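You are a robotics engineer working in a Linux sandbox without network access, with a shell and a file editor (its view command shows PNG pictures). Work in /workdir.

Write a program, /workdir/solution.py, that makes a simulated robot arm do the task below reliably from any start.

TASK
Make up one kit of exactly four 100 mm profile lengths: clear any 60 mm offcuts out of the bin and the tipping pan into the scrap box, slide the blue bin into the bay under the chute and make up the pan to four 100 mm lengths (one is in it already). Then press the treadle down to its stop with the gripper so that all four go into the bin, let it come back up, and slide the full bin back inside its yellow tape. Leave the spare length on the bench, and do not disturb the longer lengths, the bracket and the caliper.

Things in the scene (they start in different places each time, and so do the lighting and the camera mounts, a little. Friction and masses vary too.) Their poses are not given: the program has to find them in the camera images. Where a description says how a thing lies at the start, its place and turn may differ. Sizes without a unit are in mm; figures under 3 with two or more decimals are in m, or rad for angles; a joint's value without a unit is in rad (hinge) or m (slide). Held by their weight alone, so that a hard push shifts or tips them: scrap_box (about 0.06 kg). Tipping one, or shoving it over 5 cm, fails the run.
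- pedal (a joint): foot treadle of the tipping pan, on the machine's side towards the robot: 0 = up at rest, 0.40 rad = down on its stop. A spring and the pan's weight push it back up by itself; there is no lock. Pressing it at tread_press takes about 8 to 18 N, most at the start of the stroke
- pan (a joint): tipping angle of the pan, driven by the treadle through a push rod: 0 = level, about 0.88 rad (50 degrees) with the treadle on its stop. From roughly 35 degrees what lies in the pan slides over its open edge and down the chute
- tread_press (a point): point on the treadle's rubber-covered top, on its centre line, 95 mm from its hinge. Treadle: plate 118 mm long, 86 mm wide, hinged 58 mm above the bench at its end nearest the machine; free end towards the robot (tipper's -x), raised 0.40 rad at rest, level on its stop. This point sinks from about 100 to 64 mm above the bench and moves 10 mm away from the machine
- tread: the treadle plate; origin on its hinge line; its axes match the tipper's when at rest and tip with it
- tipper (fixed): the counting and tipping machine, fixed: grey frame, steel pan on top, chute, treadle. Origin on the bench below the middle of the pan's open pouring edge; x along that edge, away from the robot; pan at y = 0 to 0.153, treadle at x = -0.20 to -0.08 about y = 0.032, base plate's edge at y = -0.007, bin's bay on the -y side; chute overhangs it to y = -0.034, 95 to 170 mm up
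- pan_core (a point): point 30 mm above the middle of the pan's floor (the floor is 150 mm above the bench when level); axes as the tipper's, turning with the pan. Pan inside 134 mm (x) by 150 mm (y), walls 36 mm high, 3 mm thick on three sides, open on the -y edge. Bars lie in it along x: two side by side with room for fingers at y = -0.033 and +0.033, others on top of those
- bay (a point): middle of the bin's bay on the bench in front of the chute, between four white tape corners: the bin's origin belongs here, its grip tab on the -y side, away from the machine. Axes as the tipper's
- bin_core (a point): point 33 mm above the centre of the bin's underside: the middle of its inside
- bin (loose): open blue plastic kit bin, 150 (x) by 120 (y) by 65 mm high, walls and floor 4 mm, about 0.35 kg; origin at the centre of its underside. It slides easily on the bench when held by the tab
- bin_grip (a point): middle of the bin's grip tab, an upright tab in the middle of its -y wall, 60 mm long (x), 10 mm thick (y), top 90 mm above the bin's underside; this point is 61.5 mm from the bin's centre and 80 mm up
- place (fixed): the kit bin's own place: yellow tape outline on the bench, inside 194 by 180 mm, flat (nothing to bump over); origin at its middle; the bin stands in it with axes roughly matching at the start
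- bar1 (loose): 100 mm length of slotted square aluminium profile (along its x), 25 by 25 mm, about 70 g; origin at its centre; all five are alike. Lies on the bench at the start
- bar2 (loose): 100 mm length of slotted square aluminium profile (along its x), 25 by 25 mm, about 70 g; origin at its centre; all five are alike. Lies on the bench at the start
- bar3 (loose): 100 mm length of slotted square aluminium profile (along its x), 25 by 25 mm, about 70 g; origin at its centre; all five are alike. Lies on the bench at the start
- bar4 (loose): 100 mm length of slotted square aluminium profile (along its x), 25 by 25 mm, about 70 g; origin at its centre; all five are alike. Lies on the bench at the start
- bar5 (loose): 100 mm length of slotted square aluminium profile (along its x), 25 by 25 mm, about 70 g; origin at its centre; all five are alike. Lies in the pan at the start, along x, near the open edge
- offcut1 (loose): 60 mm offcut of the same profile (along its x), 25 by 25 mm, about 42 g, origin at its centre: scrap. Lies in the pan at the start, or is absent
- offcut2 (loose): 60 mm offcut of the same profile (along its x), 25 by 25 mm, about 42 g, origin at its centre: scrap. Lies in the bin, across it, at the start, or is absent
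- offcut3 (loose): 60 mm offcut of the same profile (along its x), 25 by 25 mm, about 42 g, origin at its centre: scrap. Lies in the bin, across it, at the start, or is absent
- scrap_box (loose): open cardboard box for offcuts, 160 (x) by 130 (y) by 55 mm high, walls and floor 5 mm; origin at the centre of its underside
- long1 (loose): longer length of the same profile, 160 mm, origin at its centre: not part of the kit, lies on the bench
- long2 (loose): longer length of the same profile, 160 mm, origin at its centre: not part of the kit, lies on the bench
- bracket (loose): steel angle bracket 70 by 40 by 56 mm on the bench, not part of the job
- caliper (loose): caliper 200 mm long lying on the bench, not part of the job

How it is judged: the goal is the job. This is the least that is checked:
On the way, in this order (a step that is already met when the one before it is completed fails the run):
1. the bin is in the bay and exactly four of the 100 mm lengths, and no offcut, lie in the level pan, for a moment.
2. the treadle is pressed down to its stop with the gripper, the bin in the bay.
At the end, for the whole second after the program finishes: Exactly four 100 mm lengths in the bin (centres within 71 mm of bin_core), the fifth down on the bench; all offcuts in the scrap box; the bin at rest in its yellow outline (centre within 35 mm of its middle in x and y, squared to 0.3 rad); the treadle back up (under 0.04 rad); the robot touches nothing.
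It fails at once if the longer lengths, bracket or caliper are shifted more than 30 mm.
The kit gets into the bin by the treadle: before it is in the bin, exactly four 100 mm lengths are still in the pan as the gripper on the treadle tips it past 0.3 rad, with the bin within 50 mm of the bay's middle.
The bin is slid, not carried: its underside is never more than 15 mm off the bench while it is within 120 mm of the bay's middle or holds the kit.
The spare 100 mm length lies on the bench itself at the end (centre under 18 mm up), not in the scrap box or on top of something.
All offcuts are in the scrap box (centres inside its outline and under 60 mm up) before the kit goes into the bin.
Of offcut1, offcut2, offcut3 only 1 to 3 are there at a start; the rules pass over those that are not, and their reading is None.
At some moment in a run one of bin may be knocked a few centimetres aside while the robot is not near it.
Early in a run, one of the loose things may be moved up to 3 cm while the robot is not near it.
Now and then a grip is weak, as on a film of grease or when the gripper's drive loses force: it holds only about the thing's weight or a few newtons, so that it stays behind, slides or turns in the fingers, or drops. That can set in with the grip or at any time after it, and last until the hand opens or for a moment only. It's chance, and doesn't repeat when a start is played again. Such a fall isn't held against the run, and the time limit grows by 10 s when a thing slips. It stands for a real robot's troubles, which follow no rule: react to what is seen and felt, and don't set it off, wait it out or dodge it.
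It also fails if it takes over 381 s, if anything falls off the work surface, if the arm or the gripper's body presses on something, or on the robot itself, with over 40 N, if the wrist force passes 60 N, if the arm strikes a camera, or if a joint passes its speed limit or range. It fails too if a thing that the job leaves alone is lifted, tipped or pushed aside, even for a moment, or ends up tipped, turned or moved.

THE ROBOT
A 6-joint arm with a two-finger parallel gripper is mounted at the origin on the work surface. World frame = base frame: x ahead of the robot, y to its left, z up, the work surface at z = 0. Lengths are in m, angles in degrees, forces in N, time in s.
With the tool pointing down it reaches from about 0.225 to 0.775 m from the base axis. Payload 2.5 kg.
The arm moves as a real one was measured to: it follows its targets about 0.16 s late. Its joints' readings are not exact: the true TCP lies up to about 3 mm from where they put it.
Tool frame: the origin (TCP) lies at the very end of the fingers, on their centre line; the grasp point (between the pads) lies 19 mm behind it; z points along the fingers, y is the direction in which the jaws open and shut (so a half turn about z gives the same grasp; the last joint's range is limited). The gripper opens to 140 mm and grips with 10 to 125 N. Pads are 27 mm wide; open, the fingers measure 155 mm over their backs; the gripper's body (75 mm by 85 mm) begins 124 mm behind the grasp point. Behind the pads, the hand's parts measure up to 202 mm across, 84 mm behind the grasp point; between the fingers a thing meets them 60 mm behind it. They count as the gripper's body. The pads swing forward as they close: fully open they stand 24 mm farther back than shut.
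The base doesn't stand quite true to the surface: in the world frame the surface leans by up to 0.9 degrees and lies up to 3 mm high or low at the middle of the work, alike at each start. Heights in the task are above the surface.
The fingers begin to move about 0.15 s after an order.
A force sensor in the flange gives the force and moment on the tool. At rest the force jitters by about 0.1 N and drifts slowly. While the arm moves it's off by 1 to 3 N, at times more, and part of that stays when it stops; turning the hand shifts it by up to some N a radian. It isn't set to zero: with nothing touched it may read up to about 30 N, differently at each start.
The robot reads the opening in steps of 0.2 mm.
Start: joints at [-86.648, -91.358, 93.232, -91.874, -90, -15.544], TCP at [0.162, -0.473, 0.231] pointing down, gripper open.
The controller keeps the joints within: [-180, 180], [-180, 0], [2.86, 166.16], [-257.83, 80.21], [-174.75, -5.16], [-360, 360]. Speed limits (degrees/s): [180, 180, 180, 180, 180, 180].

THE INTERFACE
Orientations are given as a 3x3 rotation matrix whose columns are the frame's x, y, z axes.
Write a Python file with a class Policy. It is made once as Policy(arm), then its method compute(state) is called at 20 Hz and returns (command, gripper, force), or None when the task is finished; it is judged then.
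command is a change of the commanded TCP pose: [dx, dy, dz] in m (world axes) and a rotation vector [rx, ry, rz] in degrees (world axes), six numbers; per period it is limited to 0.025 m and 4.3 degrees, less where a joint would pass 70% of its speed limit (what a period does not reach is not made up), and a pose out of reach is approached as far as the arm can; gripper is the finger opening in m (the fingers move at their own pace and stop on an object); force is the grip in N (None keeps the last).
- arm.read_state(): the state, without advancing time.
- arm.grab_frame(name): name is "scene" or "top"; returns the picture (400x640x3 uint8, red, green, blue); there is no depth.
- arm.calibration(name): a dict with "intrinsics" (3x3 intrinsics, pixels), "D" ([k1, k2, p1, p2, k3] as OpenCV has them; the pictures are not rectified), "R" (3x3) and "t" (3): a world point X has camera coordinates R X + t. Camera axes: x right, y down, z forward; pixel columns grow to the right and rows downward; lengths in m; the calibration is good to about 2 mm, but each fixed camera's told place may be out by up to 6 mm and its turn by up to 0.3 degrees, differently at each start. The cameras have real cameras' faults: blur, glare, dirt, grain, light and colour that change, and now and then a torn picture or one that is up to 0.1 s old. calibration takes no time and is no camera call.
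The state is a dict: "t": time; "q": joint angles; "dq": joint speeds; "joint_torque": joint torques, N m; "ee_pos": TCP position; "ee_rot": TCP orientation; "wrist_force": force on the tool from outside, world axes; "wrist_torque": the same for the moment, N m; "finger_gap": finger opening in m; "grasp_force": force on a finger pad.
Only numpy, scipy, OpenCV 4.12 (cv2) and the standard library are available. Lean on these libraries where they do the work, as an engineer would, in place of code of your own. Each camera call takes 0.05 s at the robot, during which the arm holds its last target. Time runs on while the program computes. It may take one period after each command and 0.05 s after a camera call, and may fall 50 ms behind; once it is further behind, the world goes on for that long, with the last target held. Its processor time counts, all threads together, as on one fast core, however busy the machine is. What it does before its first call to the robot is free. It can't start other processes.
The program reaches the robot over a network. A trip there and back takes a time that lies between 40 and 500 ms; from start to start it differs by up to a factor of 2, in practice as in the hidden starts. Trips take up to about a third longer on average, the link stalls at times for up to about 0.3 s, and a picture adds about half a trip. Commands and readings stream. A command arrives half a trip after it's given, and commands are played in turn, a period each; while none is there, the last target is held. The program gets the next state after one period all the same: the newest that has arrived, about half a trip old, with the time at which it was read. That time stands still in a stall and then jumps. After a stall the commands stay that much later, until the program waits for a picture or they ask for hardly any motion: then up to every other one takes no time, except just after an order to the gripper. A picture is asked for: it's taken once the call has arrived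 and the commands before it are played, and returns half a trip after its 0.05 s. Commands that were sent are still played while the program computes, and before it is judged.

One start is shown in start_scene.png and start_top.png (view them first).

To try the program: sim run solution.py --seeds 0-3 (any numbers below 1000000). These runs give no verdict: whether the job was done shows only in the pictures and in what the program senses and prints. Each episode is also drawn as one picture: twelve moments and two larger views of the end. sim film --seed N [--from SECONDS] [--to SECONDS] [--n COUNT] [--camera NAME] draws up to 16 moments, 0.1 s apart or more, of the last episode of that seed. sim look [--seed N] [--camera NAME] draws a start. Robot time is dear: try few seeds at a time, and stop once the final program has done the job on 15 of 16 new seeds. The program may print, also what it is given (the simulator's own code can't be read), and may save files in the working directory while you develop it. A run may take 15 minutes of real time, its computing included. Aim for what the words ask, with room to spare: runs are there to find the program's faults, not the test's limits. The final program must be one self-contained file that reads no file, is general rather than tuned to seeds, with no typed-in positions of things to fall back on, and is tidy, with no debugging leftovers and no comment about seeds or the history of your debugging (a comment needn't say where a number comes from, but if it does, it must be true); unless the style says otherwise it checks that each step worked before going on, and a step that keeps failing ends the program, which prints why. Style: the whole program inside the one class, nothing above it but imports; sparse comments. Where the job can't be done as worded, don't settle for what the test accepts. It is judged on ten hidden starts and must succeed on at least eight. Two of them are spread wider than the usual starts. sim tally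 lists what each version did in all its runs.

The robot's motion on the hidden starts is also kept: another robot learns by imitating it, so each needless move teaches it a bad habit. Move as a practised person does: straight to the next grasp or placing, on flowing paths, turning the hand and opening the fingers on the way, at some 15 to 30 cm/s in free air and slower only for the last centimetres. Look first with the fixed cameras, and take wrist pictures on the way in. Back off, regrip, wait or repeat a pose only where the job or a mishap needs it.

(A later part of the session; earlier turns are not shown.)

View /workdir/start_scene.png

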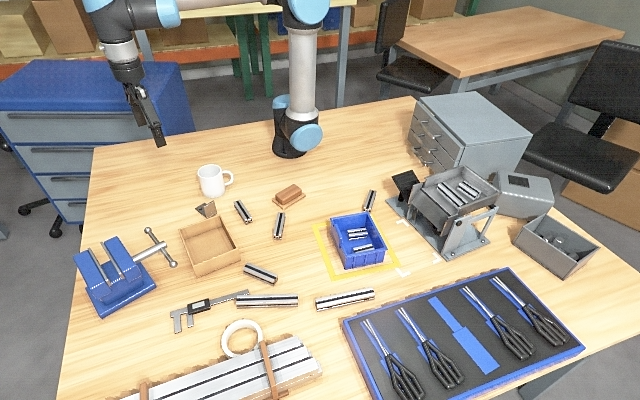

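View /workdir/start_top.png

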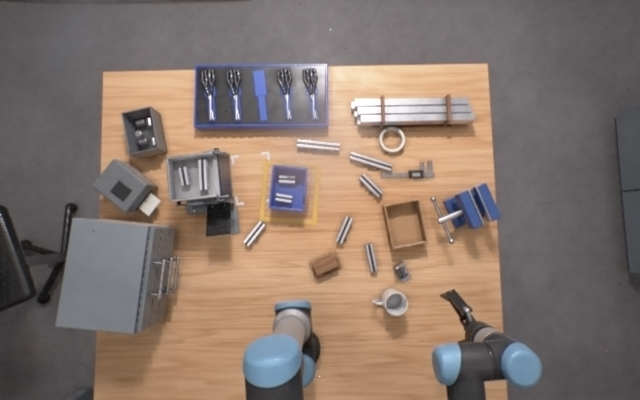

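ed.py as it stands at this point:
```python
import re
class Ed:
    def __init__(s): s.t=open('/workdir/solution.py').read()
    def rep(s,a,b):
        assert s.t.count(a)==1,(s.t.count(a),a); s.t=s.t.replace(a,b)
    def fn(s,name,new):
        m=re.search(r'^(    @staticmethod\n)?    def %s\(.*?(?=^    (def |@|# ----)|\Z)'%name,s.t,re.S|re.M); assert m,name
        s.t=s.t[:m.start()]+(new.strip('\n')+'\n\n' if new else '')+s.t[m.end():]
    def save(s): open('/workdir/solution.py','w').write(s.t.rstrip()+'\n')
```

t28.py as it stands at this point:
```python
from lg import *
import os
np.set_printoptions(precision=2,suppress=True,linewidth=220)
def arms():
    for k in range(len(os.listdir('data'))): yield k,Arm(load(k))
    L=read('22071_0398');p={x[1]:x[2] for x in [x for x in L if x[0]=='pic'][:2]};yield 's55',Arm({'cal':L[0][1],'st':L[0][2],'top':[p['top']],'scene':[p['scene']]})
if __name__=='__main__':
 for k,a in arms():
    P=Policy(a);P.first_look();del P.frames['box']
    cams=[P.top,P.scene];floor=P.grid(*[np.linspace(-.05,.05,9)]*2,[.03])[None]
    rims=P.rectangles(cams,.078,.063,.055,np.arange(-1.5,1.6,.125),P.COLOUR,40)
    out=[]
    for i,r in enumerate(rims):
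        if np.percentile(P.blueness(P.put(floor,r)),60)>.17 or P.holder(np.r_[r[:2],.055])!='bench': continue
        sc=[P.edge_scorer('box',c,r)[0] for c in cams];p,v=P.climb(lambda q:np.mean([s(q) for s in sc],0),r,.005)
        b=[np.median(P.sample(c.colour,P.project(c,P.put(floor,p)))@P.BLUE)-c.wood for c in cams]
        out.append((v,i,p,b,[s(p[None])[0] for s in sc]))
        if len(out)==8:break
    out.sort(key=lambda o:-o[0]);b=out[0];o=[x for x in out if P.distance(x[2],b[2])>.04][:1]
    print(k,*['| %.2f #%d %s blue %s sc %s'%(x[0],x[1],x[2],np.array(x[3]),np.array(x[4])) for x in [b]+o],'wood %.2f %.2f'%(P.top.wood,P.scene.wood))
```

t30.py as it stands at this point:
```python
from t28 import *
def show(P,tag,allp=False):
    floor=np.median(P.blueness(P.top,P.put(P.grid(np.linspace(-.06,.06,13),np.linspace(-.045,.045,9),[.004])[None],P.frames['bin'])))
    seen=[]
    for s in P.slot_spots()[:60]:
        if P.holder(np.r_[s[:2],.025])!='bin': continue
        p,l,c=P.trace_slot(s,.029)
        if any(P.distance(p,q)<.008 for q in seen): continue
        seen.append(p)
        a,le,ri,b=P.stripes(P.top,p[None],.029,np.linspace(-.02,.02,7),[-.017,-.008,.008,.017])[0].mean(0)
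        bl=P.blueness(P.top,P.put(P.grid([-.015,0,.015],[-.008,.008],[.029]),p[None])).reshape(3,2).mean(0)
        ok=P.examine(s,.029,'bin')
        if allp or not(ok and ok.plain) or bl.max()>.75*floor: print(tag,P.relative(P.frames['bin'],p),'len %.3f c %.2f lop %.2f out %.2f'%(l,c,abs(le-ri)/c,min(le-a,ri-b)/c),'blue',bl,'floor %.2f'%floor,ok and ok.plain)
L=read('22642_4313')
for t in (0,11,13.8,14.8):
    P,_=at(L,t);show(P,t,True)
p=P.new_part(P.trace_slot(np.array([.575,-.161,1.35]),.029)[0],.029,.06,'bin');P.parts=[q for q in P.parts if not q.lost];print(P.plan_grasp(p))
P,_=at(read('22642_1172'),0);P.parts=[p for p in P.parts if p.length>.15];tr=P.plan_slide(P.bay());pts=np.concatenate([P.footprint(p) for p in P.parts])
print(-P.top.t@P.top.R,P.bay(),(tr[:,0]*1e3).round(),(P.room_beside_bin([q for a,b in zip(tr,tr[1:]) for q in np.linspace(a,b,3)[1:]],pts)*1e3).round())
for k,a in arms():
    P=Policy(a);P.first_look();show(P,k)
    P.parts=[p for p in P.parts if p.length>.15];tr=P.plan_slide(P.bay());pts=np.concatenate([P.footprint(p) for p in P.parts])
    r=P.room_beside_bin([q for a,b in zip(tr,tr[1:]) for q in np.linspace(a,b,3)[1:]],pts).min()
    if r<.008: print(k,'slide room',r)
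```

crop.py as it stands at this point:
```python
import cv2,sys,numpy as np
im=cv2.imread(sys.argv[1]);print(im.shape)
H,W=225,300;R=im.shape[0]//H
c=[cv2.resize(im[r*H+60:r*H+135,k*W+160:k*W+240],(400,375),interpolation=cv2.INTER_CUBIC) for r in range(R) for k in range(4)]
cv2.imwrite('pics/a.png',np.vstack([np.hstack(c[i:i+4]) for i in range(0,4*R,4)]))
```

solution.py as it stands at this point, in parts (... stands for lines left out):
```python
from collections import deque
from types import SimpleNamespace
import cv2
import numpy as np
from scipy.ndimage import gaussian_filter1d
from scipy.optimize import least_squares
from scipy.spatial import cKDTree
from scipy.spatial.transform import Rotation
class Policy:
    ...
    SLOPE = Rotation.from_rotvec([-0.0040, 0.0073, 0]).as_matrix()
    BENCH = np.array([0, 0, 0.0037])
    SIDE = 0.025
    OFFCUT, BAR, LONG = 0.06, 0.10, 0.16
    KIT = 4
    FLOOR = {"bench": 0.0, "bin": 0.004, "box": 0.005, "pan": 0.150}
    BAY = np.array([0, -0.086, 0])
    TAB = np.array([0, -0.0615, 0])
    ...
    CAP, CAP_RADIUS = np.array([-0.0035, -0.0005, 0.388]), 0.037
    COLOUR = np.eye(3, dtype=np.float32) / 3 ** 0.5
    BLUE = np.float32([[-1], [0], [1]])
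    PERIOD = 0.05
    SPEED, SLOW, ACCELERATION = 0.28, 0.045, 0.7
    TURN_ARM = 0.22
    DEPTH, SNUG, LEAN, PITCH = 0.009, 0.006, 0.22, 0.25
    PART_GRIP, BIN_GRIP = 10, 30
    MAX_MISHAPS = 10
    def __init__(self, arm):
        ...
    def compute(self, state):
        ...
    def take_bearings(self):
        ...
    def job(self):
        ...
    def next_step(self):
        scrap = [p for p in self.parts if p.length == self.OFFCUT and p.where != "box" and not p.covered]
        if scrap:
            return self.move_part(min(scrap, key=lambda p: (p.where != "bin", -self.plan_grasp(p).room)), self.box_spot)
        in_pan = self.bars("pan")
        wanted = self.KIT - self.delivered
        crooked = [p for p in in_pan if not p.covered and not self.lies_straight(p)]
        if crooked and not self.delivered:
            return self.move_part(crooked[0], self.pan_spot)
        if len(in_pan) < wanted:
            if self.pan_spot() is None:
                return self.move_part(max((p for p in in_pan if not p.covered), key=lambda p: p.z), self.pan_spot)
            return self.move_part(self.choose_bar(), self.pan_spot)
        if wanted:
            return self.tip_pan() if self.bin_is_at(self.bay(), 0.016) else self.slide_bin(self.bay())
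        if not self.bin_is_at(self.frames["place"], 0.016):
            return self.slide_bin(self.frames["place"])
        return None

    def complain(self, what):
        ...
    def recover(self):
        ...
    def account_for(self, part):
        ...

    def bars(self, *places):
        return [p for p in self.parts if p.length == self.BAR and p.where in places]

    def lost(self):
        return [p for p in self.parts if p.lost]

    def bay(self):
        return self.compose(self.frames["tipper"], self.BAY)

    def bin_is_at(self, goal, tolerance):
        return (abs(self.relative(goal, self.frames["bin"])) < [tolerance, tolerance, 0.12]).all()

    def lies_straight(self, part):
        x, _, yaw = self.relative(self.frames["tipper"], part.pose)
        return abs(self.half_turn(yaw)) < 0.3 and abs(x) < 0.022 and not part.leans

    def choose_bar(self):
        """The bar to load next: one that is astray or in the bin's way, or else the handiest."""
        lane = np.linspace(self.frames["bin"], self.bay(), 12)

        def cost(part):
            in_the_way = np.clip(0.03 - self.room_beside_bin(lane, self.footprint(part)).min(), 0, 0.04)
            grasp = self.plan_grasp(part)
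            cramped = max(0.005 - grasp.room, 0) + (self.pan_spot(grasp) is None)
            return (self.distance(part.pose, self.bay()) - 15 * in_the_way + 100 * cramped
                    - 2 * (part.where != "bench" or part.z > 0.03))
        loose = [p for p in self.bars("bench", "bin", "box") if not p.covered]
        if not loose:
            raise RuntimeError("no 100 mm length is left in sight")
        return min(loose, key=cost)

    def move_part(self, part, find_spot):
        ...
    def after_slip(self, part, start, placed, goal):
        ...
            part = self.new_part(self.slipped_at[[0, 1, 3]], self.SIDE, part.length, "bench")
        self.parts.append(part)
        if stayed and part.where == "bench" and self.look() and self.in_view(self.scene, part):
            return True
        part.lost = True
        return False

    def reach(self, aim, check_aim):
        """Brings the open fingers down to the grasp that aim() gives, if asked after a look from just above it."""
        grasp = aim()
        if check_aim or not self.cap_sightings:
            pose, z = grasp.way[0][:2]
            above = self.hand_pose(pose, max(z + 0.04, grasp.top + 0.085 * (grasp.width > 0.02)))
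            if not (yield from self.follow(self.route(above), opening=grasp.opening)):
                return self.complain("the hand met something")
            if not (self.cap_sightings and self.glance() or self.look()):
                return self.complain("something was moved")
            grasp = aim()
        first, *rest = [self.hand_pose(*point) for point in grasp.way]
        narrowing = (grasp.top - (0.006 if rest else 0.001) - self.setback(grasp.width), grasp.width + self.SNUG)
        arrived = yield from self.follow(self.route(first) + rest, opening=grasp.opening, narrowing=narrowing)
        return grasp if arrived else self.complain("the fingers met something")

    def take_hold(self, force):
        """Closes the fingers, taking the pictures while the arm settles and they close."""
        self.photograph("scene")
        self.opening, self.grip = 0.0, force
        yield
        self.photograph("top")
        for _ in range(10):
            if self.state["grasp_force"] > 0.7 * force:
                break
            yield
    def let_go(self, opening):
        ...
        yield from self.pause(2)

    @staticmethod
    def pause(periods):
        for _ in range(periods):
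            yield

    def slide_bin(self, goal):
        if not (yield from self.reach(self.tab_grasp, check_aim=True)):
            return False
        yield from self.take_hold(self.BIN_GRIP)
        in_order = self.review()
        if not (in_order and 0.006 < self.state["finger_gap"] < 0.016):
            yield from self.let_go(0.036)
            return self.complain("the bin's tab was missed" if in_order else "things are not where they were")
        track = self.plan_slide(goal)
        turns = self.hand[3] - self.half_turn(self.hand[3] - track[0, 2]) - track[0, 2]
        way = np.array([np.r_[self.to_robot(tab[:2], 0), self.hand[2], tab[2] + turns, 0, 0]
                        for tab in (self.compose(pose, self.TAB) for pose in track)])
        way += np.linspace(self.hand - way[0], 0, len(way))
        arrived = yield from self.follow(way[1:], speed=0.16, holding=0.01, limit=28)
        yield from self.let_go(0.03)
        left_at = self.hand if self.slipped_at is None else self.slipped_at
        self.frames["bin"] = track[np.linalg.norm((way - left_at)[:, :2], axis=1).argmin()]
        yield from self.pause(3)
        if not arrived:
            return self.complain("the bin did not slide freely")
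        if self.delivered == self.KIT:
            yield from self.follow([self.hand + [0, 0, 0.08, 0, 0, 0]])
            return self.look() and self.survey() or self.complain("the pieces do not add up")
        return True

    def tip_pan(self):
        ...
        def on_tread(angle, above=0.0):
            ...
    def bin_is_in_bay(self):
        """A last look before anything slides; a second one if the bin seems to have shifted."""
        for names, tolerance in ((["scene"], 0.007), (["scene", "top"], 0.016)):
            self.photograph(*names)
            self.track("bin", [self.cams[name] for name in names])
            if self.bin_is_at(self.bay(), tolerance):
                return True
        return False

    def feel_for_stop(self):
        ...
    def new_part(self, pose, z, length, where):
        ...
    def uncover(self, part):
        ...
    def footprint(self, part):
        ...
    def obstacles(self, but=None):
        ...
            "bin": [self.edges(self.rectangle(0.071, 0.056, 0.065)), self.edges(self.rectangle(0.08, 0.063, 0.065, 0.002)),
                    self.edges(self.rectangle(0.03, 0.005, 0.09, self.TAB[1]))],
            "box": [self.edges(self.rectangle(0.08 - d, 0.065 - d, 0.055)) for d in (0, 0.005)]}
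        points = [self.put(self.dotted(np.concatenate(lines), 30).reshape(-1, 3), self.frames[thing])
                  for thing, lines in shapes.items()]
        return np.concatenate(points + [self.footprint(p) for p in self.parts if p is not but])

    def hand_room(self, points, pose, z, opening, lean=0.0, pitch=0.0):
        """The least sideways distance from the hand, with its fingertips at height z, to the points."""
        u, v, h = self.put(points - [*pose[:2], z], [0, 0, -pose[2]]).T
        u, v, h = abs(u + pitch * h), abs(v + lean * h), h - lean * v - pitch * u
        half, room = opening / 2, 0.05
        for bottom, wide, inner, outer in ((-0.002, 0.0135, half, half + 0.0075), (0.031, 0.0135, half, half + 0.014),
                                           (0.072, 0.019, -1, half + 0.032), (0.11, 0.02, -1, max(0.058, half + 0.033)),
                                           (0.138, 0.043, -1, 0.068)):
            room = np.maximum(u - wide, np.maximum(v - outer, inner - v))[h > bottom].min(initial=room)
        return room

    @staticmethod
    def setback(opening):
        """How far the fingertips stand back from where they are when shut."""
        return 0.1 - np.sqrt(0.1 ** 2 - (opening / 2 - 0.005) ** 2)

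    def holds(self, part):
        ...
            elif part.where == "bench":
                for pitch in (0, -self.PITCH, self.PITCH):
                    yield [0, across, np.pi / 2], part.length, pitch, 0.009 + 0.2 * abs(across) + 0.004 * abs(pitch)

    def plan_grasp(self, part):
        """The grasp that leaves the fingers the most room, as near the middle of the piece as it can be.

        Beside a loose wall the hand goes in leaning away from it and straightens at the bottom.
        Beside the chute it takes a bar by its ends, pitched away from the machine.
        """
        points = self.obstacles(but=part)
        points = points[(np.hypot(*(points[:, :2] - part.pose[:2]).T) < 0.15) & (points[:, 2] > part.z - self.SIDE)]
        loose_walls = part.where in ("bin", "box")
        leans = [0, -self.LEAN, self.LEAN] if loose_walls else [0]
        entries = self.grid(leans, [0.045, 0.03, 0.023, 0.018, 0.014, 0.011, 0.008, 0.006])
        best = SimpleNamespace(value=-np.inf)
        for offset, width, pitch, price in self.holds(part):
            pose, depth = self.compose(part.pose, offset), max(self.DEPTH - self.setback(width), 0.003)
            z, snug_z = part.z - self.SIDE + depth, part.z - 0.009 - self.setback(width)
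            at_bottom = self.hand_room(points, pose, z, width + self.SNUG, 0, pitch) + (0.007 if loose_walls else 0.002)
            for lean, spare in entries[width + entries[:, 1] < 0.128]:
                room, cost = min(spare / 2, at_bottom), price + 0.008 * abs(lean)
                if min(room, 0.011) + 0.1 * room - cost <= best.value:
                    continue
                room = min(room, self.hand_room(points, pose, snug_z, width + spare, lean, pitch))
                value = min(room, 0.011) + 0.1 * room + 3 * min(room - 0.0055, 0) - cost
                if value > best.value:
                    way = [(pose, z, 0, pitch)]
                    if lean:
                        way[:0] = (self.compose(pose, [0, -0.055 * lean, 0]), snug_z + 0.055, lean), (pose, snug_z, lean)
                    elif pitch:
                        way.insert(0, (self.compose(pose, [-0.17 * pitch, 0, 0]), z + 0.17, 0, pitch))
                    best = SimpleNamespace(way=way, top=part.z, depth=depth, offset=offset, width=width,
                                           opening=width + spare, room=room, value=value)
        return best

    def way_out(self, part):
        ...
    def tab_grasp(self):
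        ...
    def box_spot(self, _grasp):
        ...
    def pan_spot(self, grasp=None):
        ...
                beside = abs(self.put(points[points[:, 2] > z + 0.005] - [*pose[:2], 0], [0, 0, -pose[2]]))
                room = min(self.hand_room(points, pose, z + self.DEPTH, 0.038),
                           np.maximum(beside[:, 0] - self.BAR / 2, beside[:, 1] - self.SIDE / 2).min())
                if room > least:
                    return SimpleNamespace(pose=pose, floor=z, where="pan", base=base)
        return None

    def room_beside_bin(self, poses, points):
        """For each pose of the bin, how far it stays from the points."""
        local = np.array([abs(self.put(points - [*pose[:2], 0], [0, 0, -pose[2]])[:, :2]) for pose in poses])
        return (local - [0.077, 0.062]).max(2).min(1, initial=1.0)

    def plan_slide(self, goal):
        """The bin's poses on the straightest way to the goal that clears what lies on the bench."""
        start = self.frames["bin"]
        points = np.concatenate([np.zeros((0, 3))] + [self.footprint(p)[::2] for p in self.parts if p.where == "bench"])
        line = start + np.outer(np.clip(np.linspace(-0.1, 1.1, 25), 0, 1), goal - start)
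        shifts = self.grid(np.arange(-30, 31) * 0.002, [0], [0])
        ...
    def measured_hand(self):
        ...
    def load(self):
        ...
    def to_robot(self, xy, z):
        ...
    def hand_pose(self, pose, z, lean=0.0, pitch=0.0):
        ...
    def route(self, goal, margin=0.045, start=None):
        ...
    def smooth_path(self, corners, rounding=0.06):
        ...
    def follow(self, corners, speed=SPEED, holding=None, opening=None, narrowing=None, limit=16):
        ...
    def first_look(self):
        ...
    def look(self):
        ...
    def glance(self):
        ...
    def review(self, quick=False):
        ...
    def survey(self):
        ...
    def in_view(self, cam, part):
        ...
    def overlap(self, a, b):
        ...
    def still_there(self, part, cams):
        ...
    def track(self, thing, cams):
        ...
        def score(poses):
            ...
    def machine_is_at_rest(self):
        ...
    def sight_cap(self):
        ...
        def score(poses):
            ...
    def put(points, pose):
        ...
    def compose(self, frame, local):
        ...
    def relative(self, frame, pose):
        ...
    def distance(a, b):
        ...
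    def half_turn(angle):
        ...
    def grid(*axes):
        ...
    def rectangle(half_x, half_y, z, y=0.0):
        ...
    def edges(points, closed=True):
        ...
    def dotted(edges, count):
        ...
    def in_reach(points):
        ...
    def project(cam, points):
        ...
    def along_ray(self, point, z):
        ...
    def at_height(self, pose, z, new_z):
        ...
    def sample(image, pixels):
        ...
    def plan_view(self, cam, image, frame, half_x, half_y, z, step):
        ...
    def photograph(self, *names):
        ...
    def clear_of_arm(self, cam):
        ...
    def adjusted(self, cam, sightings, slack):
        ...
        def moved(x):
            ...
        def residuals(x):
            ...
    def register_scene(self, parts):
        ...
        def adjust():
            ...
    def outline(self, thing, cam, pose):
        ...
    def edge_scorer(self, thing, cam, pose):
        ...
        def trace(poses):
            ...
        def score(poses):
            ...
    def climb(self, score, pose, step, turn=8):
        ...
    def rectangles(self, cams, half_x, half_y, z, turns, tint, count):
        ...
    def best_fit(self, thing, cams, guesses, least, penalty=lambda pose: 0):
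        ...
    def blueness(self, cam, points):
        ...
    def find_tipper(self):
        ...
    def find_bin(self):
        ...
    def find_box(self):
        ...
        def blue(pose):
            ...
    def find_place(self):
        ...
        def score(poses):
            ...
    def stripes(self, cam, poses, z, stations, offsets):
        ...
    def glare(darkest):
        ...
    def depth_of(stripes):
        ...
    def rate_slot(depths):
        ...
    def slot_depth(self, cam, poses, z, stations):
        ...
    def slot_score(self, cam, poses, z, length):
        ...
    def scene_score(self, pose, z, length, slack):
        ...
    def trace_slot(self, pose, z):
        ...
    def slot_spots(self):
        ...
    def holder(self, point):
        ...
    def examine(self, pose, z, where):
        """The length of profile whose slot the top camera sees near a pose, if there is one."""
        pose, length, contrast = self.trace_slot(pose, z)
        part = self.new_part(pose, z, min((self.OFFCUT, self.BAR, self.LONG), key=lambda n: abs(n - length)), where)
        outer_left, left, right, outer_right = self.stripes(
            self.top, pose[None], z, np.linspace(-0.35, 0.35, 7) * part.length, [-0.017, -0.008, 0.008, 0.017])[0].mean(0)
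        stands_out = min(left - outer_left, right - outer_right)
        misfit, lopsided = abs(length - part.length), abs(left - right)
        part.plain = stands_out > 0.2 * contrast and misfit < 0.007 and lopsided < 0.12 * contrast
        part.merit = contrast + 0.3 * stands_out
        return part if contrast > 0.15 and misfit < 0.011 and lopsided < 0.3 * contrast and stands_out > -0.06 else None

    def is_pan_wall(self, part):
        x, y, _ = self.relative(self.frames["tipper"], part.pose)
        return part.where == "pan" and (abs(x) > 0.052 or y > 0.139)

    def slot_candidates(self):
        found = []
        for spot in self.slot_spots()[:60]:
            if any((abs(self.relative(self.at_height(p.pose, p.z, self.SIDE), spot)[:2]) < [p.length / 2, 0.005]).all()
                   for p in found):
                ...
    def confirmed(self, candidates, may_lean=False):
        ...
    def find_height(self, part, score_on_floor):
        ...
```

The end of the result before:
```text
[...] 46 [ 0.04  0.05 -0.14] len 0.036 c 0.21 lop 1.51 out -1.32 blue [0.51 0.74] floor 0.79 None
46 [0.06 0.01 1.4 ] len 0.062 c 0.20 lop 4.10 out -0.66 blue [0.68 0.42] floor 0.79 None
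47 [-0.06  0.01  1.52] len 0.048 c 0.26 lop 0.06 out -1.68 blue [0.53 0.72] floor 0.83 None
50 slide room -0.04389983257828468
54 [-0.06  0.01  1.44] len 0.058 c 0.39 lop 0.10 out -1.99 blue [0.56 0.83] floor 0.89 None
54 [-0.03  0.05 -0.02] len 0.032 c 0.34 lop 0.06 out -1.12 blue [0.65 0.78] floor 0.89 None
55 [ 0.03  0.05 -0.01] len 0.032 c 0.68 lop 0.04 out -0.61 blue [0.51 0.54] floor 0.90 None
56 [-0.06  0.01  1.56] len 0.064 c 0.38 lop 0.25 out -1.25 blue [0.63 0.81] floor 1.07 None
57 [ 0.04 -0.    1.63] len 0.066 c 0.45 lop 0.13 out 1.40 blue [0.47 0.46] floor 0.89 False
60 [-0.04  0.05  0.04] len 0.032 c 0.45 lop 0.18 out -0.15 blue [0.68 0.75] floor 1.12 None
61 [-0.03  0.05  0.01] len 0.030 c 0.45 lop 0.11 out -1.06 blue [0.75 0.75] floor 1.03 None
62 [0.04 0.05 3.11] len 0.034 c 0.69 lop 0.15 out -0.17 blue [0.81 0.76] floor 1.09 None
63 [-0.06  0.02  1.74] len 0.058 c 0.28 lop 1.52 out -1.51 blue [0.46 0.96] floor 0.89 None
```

```bash
cd /workdir && cat > e32.py <<'EOF'
from ed import Ed
e=Ed()
e.rep('''        part.merit = contrast + 0.3 * stands_out
        return part if contrast > 0.15 and misfit < 0.011 and lopsided < 0.3 * contrast and stands_out > -0.06 else None
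''','''        part.merit = contrast + 0.3 * stands_out
        if where == "bin" and (stands_out > 0.4 * contrast or self.is_grey_in_bin(part)):
            part.plain = True
        likely = part.plain or lopsided < 0.3 * contrast and stands_out > -0.06
        return part if likely and contrast > 0.15 and misfit < 0.011 else None

    def is_grey_in_bin(self, part):
        """Whether both sides of a slot are far less blue than the bin, which holds in the walls' shadows too."""
        floor = self.put(self.grid(np.linspace(-0.06, 0.06, 13), np.linspace(-0.045, 0.045, 9), [0.004]), self.frames["bin"])
        sides = self.put(self.grid([-0.008, 0.008], [-0.015, 0, 0.015], [part.z])[:, [1, 0, 2]], part.pose).reshape(2, 3, 3)
        return self.blueness(self.top, sides).mean(1).max() < 0.6 * np.median(self.blueness(self.top, floor[None]))
''')
e.fn('hand_room','''    def hand_room(self, points, pose, z, opening, lean=0.0, pitch=0.0):
        """The least sideways distance from the hand, with its TCP at height z, to the points."""
        u, v, h = self.put(points - [*pose[:2], z], [0, 0, -pose[2]]).T
        u, v, h = abs(u + pitch * h), abs(v + lean * h), h - lean * v - pitch * u
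        half, room = opening / 2, 0.05
        for bottom, half_u, half_v in ((-0.002, 0.0135, half + 0.0075), (0.031 + self.setback(opening), 0.0135, half + 0.014),
                                       (0.072, 0.019, half + 0.032), (0.11, 0.02, max(0.058, half + 0.033)),
                                       (0.138, 0.043, 0.068)):
            room = np.maximum(u - half_u, v - half_v)[h > bottom].min(initial=room)
        return room
''')
e.rep('''        leans = [0, -self.LEAN, self.LEAN] if loose_walls else [0]
''','''        leans = [0] if part.where == "bench" else [0, -self.LEAN, self.LEAN]
''')
e.rep('''Beside a loose wall the hand''','''Beside a wall the hand''')
e.fn('room_beside_bin','''    def room_beside_bin(self, pose, points, shifts=(0,)):
        """How far the bin stays from the points, at a pose and shifted sideways from it."""
        u, v, _ = self.put(points - [*pose[:2], 0], [0, 0, -pose[2]]).T
        return np.maximum(abs(np.subtract.outer(shifts, u)) - 0.077, abs(v) - 0.062).min(1, initial=1.0)
''')
e.fn('plan_slide','''    def plan_slide(self, goal, parts):
        """The bin's poses on the straightest way to the goal that stays in reach and clears those parts."""
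        start = self.frames["bin"]
        box = self.put(self.dotted(self.edges(self.rectangle(0.08, 0.065, 0)), 15).reshape(-1, 3), self.frames["box"])
        points = np.concatenate([box] + [self.footprint(p) for p in parts if p.where == "bench"])
        line = start + np.outer(np.clip(np.linspace(-0.25, 1.25, 37), 0, 1), goal - start)
        shifts = np.arange(-90, 91) * 0.002
        cost, sources = 1e3 * abs(shifts), []
        for pose in line[1:]:
            arriving = cost + np.subtract.outer(shifts, shifts) ** 2
            crowding = np.maximum(0.014 - self.room_beside_bin(pose, points, shifts), 0)
            too_far = np.maximum(np.hypot(pose[0] + shifts, pose[1]) - 0.74, 0)
            sources.append(arriving.argmin(1))
            cost = arriving.min(1) + 30 * (crowding ** 2 + too_far ** 2) + 0.003 * shifts ** 2
        chosen = [(cost + 6 * shifts ** 2 + (abs(shifts) > 0.009)).argmin()]
        for source in sources[::-1]:
            chosen.insert(0, source[chosen[0]])
        smooth = gaussian_filter1d(shifts[chosen], 1, mode="nearest")
        smooth[[0, -1]] = shifts[chosen][[0, -1]]
        return np.array([self.compose(pose, [shift, 0, 0]) for pose, shift in zip(line, smooth)])
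''')
e.rep('''track = self.plan_slide(goal)''','''track = self.plan_slide(goal, self.parts)''')
e.rep('''        lane = np.linspace(self.frames["bin"], self.bay(), 12)
''','''        longs = [p for p in self.parts if p.length == self.LONG]
        lane = np.r_[self.plan_slide(self.bay(), longs)[::2], [self.frames["place"]]]
''')
e.rep('''            in_the_way = np.clip(0.03 - self.room_beside_bin(lane, self.footprint(part)).min(), 0, 0.04)
''','''            points = self.footprint(part)
            in_the_way = np.clip(0.03 - min(self.room_beside_bin(pose, points)[0] for pose in lane), 0, 0.06)
''')
e.rep('''        way += np.linspace(self.hand - way[0], 0, len(way))
''','''        run = np.r_[0, np.cumsum(np.linalg.norm(np.diff(way[:, :2], axis=0), axis=1))]
        way += np.outer(1 - run / run[-1], self.hand - way[0])
''')
e.fn('reach','''    def reach(self, aim, check_aim):
        """Brings the open fingers down to the grasp that aim() gives, if asked after a look from just above it.

        Until the top camera has seen the wrist's cap there is always a look on the way, from where that is in view.
        """
        grasp = aim()
        if check_aim or not self.cap_sightings:
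            pose, z = grasp.way[0][:2]
            z = max(z + 0.04, grasp.top + 0.085 * (grasp.width > 0.02))
            if not check_aim:
                pose = self.at_height(pose, grasp.top, z + self.CAP[2])
            if not (yield from self.follow(self.route(self.hand_pose(pose, z)), opening=grasp.opening)):
                return self.complain("the hand met something")
            if not (self.cap_sightings and self.glance() or self.look() and (self.cap_sightings or self.look())):
                return self.complain("something was moved")
            grasp = aim()
        first, *rest = [self.hand_pose(*point) for point in grasp.way]
        narrowing = (grasp.top - (0.006 if rest else 0.001) - self.setback(grasp.width), grasp.width + self.SNUG)
        arrived = yield from self.follow(self.route(first) + rest, opening=grasp.opening, narrowing=narrowing)
        return grasp if arrived else self.complain("the fingers met something")
''')
e.save()
EOF
python3 e32.py; export OPENBLAS_NUM_THREADS=1; cat > t31.py <<'EOF'
from t28 import *
np.set_printoptions(precision=3)
def g(P,p): 
    r=P.plan_grasp(p);return 'room %.1f'%(r.room*1e3),np.array(r.offset),round(r.opening*1e3),r.way[0][2:]
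P,_=at(read('22642_4313'),13.8)
for c in P.cams.values(): c.bias={'bin':0,'box':0}
print(P.survey(),[(P.relative(P.frames['bin'],p.pose),g(P,p)) for p in P.parts if p.where=='bin'])
ims=[]
def slide(P,k,im):
    t0=time.time();L=[p for p in P.parts if p.length>.15];tr=P.plan_slide(P.bay(),L);t0=time.time()-t0
    pts=np.concatenate([P.footprint(p) for p in L]);r=min(P.room_beside_bin(q,pts)[0] for a,b in zip(tr,tr[1:]) for q in np.linspace(a,b,3))
    n=sum(min(P.room_beside_bin(q,P.footprint(p))[0] for q in tr)<.01 for p in P.bars('bench'))
    if r<.011 or n>2 or tr[:,0].min()<min(tr[0,0],tr[-1,0])-.03:
        print(k,'slide room %.3f'%r,'bars in way',n,'xmin %.3f'%tr[:,0].min(),round(t0,3));z=draw(P,P.top,im,2)
        for q in tr[::2]: cv2.polylines(z,[(P.project(P.top,P.put(P.rectangle(.075,.06,0),q))*2).astype(np.int32)],1,(255,255,255))
        ims.append(z[180:620,250:1000])
P,pics=at(read('22642_1172'),0);slide(P,'s70',pics['top']);print([g(P,p) for p in P.parts if p.length==.06])
for k,a in arms():
    P=Policy(a);P.first_look();slide(P,k,a.d['top'][0])
    n=[len(P.bars('bench')),len(P.bars('pan')),sum(p.length==.16 for p in P.parts),len(P.lost()),len(P.bars('bin'))]
    if n!=[4,1,2,0,0]: print(k,'COUNT',n)
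    if k in(26,41): print(k,[p.where for p in P.parts if p.length==.06])
    for p in P.parts:
        if p.length<.15 and P.plan_grasp(p).room<.0054: print(k,p.where,p.length,*g(P,p))
    # anything slot-like of the right length that the scene camera sees too but was rejected
    for s in P.slot_spots()[:60]:
        w=P.holder(np.r_[s[:2],.025]);z=P.FLOOR[w]+.025;q,l,c=P.trace_slot(P.at_height(s,.025,z),z)
        if w!='bench' and abs(l-.06)<.012 and c>.12 and all(P.distance(q,p.pose)>.03 for p in P.parts) and P.scene_score(q,z,.06,.003)>1.3: print(k,'rejected?',w,P.relative(P.frames['tipper' if w=='pan' else w],q),l,c)
cv2.imwrite('pics/a.png',grid(ims[:9],3))
EOF
python3 t31.py
```

View /workdir/pics/a.png

```text
True [(array([0.053, 0.012, 1.488]), ('room -3.3', array([-0.012,  0.   ,  0.   ]), 33, (np.float64(-0.22),)))]
s70 slide room -0.018 bars in way 2 xmin 0.541 0.019
[('room 5.5', array([0, 0, 0]), 36, (np.float64(0.22),))]
26 ['pan', 'bin', 'bin']
41 ['bin']
50 slide room -0.044 bars in way 2 xmin 0.490 0.02
63 COUNT [4, 1, 1, 0, 0]
```

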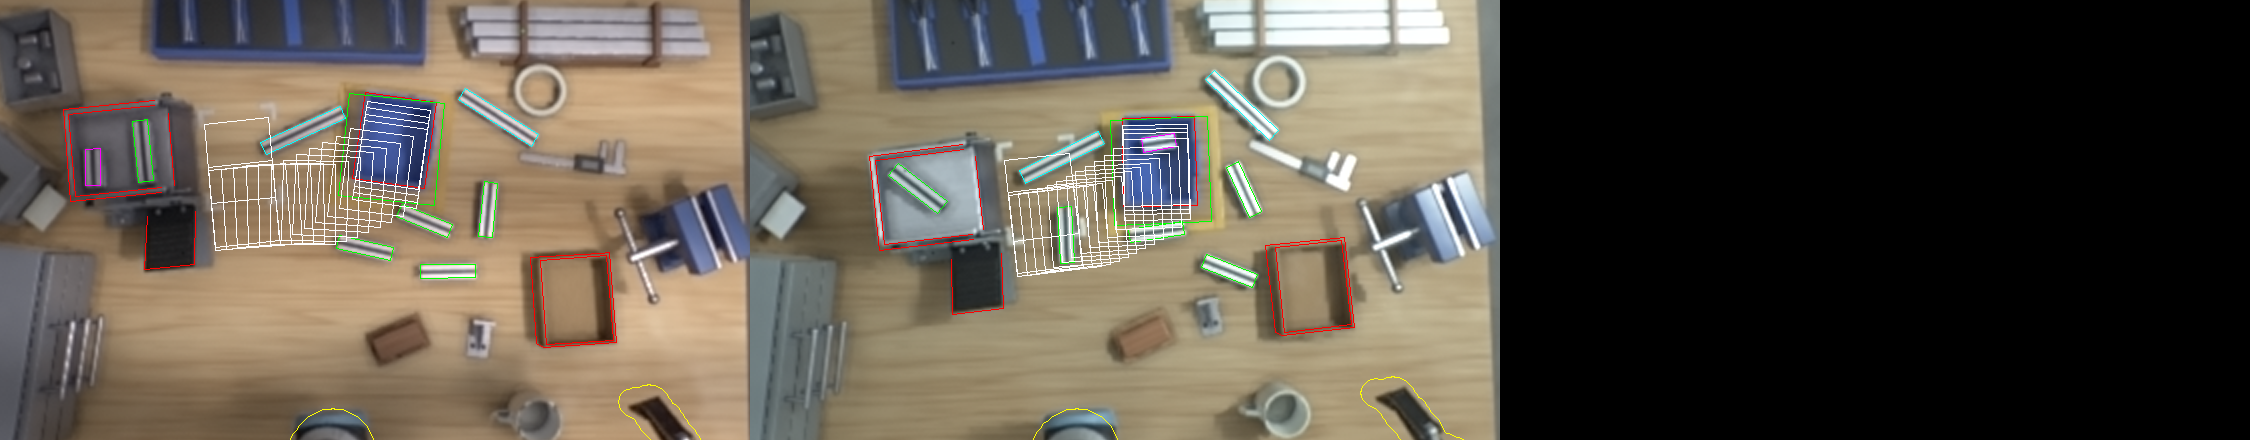

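```bash
cd /workdir && cat > e33.py <<'EOF'
from ed import Ed
e=Ed()
e.fn('bay','''    def bay(self):
        """Where the bin belongs under the chute: a little off the middle if a longer length reaches into the bay."""
        shifts = self.grid(np.arange(-7, 8) * 0.002, np.arange(7) * 0.002, [0])
        poses, points = self.compose(self.frames["tipper"], self.BAY + shifts), self.long_points()
        rooms = [min(self.room_beside_bin(pose, points)[0], 0.008) for pose in poses]
        return poses[np.argmax(rooms - 0.3 * abs(shifts).sum(1))]

    def longs(self):
        return [p for p in self.parts if p.length == self.LONG]

    def long_points(self):
        return np.concatenate([np.zeros((0, 3))] + [self.footprint(p) for p in self.longs()])
''')
e.rep('''        longs = [p for p in self.parts if p.length == self.LONG]
        lane = np.r_[self.plan_slide(self.bay(), longs)[::2], [self.frames["place"]]]
''','''        bay = self.bay()
        lane = np.r_[self.plan_slide(bay, self.longs())[::2], [self.frames["place"]]]
''')
e.rep('''            return (self.distance(part.pose, self.bay()) - 15''','''            return (self.distance(part.pose, bay) - 15''')
e.rep('''        chosen = [(cost + 6 * shifts ** 2 + (abs(shifts) > 0.009)).argmin()]
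''','''        chosen = [abs(shifts).argmin()]
''')
e.rep('''    def slide_bin(self, goal):
''','''    def slide_bin(self, goal):
        rooms = [self.room_beside_bin(pose, self.long_points())[0] for pose in self.plan_slide(goal, self.parts)]
        if min(rooms) < min(rooms[0], 0) - 0.008:
            raise RuntimeError("the bin cannot be slid there without shoving a longer length")
''')
e.rep('''self.tip_pan() if self.bin_is_at(self.bay(), 0.016)''','''self.tip_pan() if self.bin_is_at(self.bay(), 0.014)''')
e.rep('''(["scene", "top"], 0.016))''','''(["scene", "top"], 0.014))''')
e.save()
EOF
python3 e33.py; export OPENBLAS_NUM_THREADS=1; cat > t32.py <<'EOF'
from t28 import *
np.set_printoptions(precision=1)
P,_=at(read('22642_4313'),13.8)
P.survey();p=[p for p in P.parts if p.where=='bin'][0];pts=P.obstacles(but=p)
for ac in (-.013,-.007,-.004,0,.004,.007,.013):
  for dy in (0,.08):
    pose=P.compose(p.pose,[0,ac,np.pi/2+dy]);print(ac,dy,(P.relative(P.frames['bin'],pose)*1e3).round(),'bottom %.1f'%(1e3*P.hand_room(pts,pose,.0098,.066)),np.array([[1e3*P.hand_room(pts,pose,.0168,.06+s,l) for l in (0,-.12,-.22,.12,.22)] for s in (.008,)]))
P,pics=at(read('22642_1172'),0);tr=P.plan_slide(P.bay(),P.longs());print(P.relative(P.frames['tipper'],P.bay())*1e3,np.array([P.room_beside_bin(q,P.long_points())[0]*1e3 for q in tr]))
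EOF
python3 t32.py
```

```text
-0.013 0 [  66.   11. 3059.] bottom -11.1 [[-11.1 -10.8 -10.5 -11.8 -12.1]]
-0.013 0.08 [  66.   11. 3139.] bottom -8.5 [[ -8.5  -8.5  -8.4  -8.9 -13.4]]
-0.007 0 [  60.   12. 3059.] bottom -5.7 [[ -5.8  -5.1  -4.8  -9.5 -11.1]]
-0.007 0.08 [  60.   12. 3139.] bottom -2.7 [[ -3.7  -2.5  -2.5  -9.4 -12.3]]
-0.004 0 [  57.   12. 3059.] bottom -3.5 [[ -4.4  -2.5  -2.1  -9.5 -12.9]]
-0.004 0.08 [  57.   12. 3139.] bottom -2.9 [[ -3.9   0.5   0.5  -9.7 -12.8]]
0 0 [  53.   12. 3059.] bottom -3.5 [[ -4.5  -2.1  -2.6  -9.9 -13.3]]
0 0.08 [  53.   12. 3139.] bottom -3.3 [[ -4.3   1.5   3.7 -10.  -11.9]]
0.004 0 [  49.   13. 3059.] bottom -3.9 [[ -4.9  -4.4  -6.3 -10.3 -12.4]]
0.004 0.08 [  49.   13. 3139.] bottom -3.6 [[ -4.6  -0.3  -0.3 -10.4 -11.1]]
0.007 0 [  46.   13. 3059.] bottom -4.3 [[ -5.3  -4.4  -9.1 -10.5 -11.6]]
0.007 0.08 [  46.   13. 3139.] bottom -3.8 [[ -4.8  -3.3  -3.3 -10.6 -13. ]]
0.013 0 [  40.   13. 3059.] bottom -4.7 [[ -5.7  -4.4 -11.7 -11.1 -11.6]]
0.013 0.08 [  40.   13. 3139.] bottom -4.3 [[ -5.3  -4.9  -9.3 -11.1 -12. ]]
[  0. -74.   0.] [33.  33.  33.  33.  33.  33.  33.  20.4 13.8 14.9 15.2 15.  14.6 13.9 15.4 15.4 14.2 13.6 15.1 12.3 14.3 14.9 15.2 15.6 16.2 16.6 16.7 16.6 16.3 15.6 14.8 14.8 14.7 14.1  8.2 -2.1 -6.2]
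```

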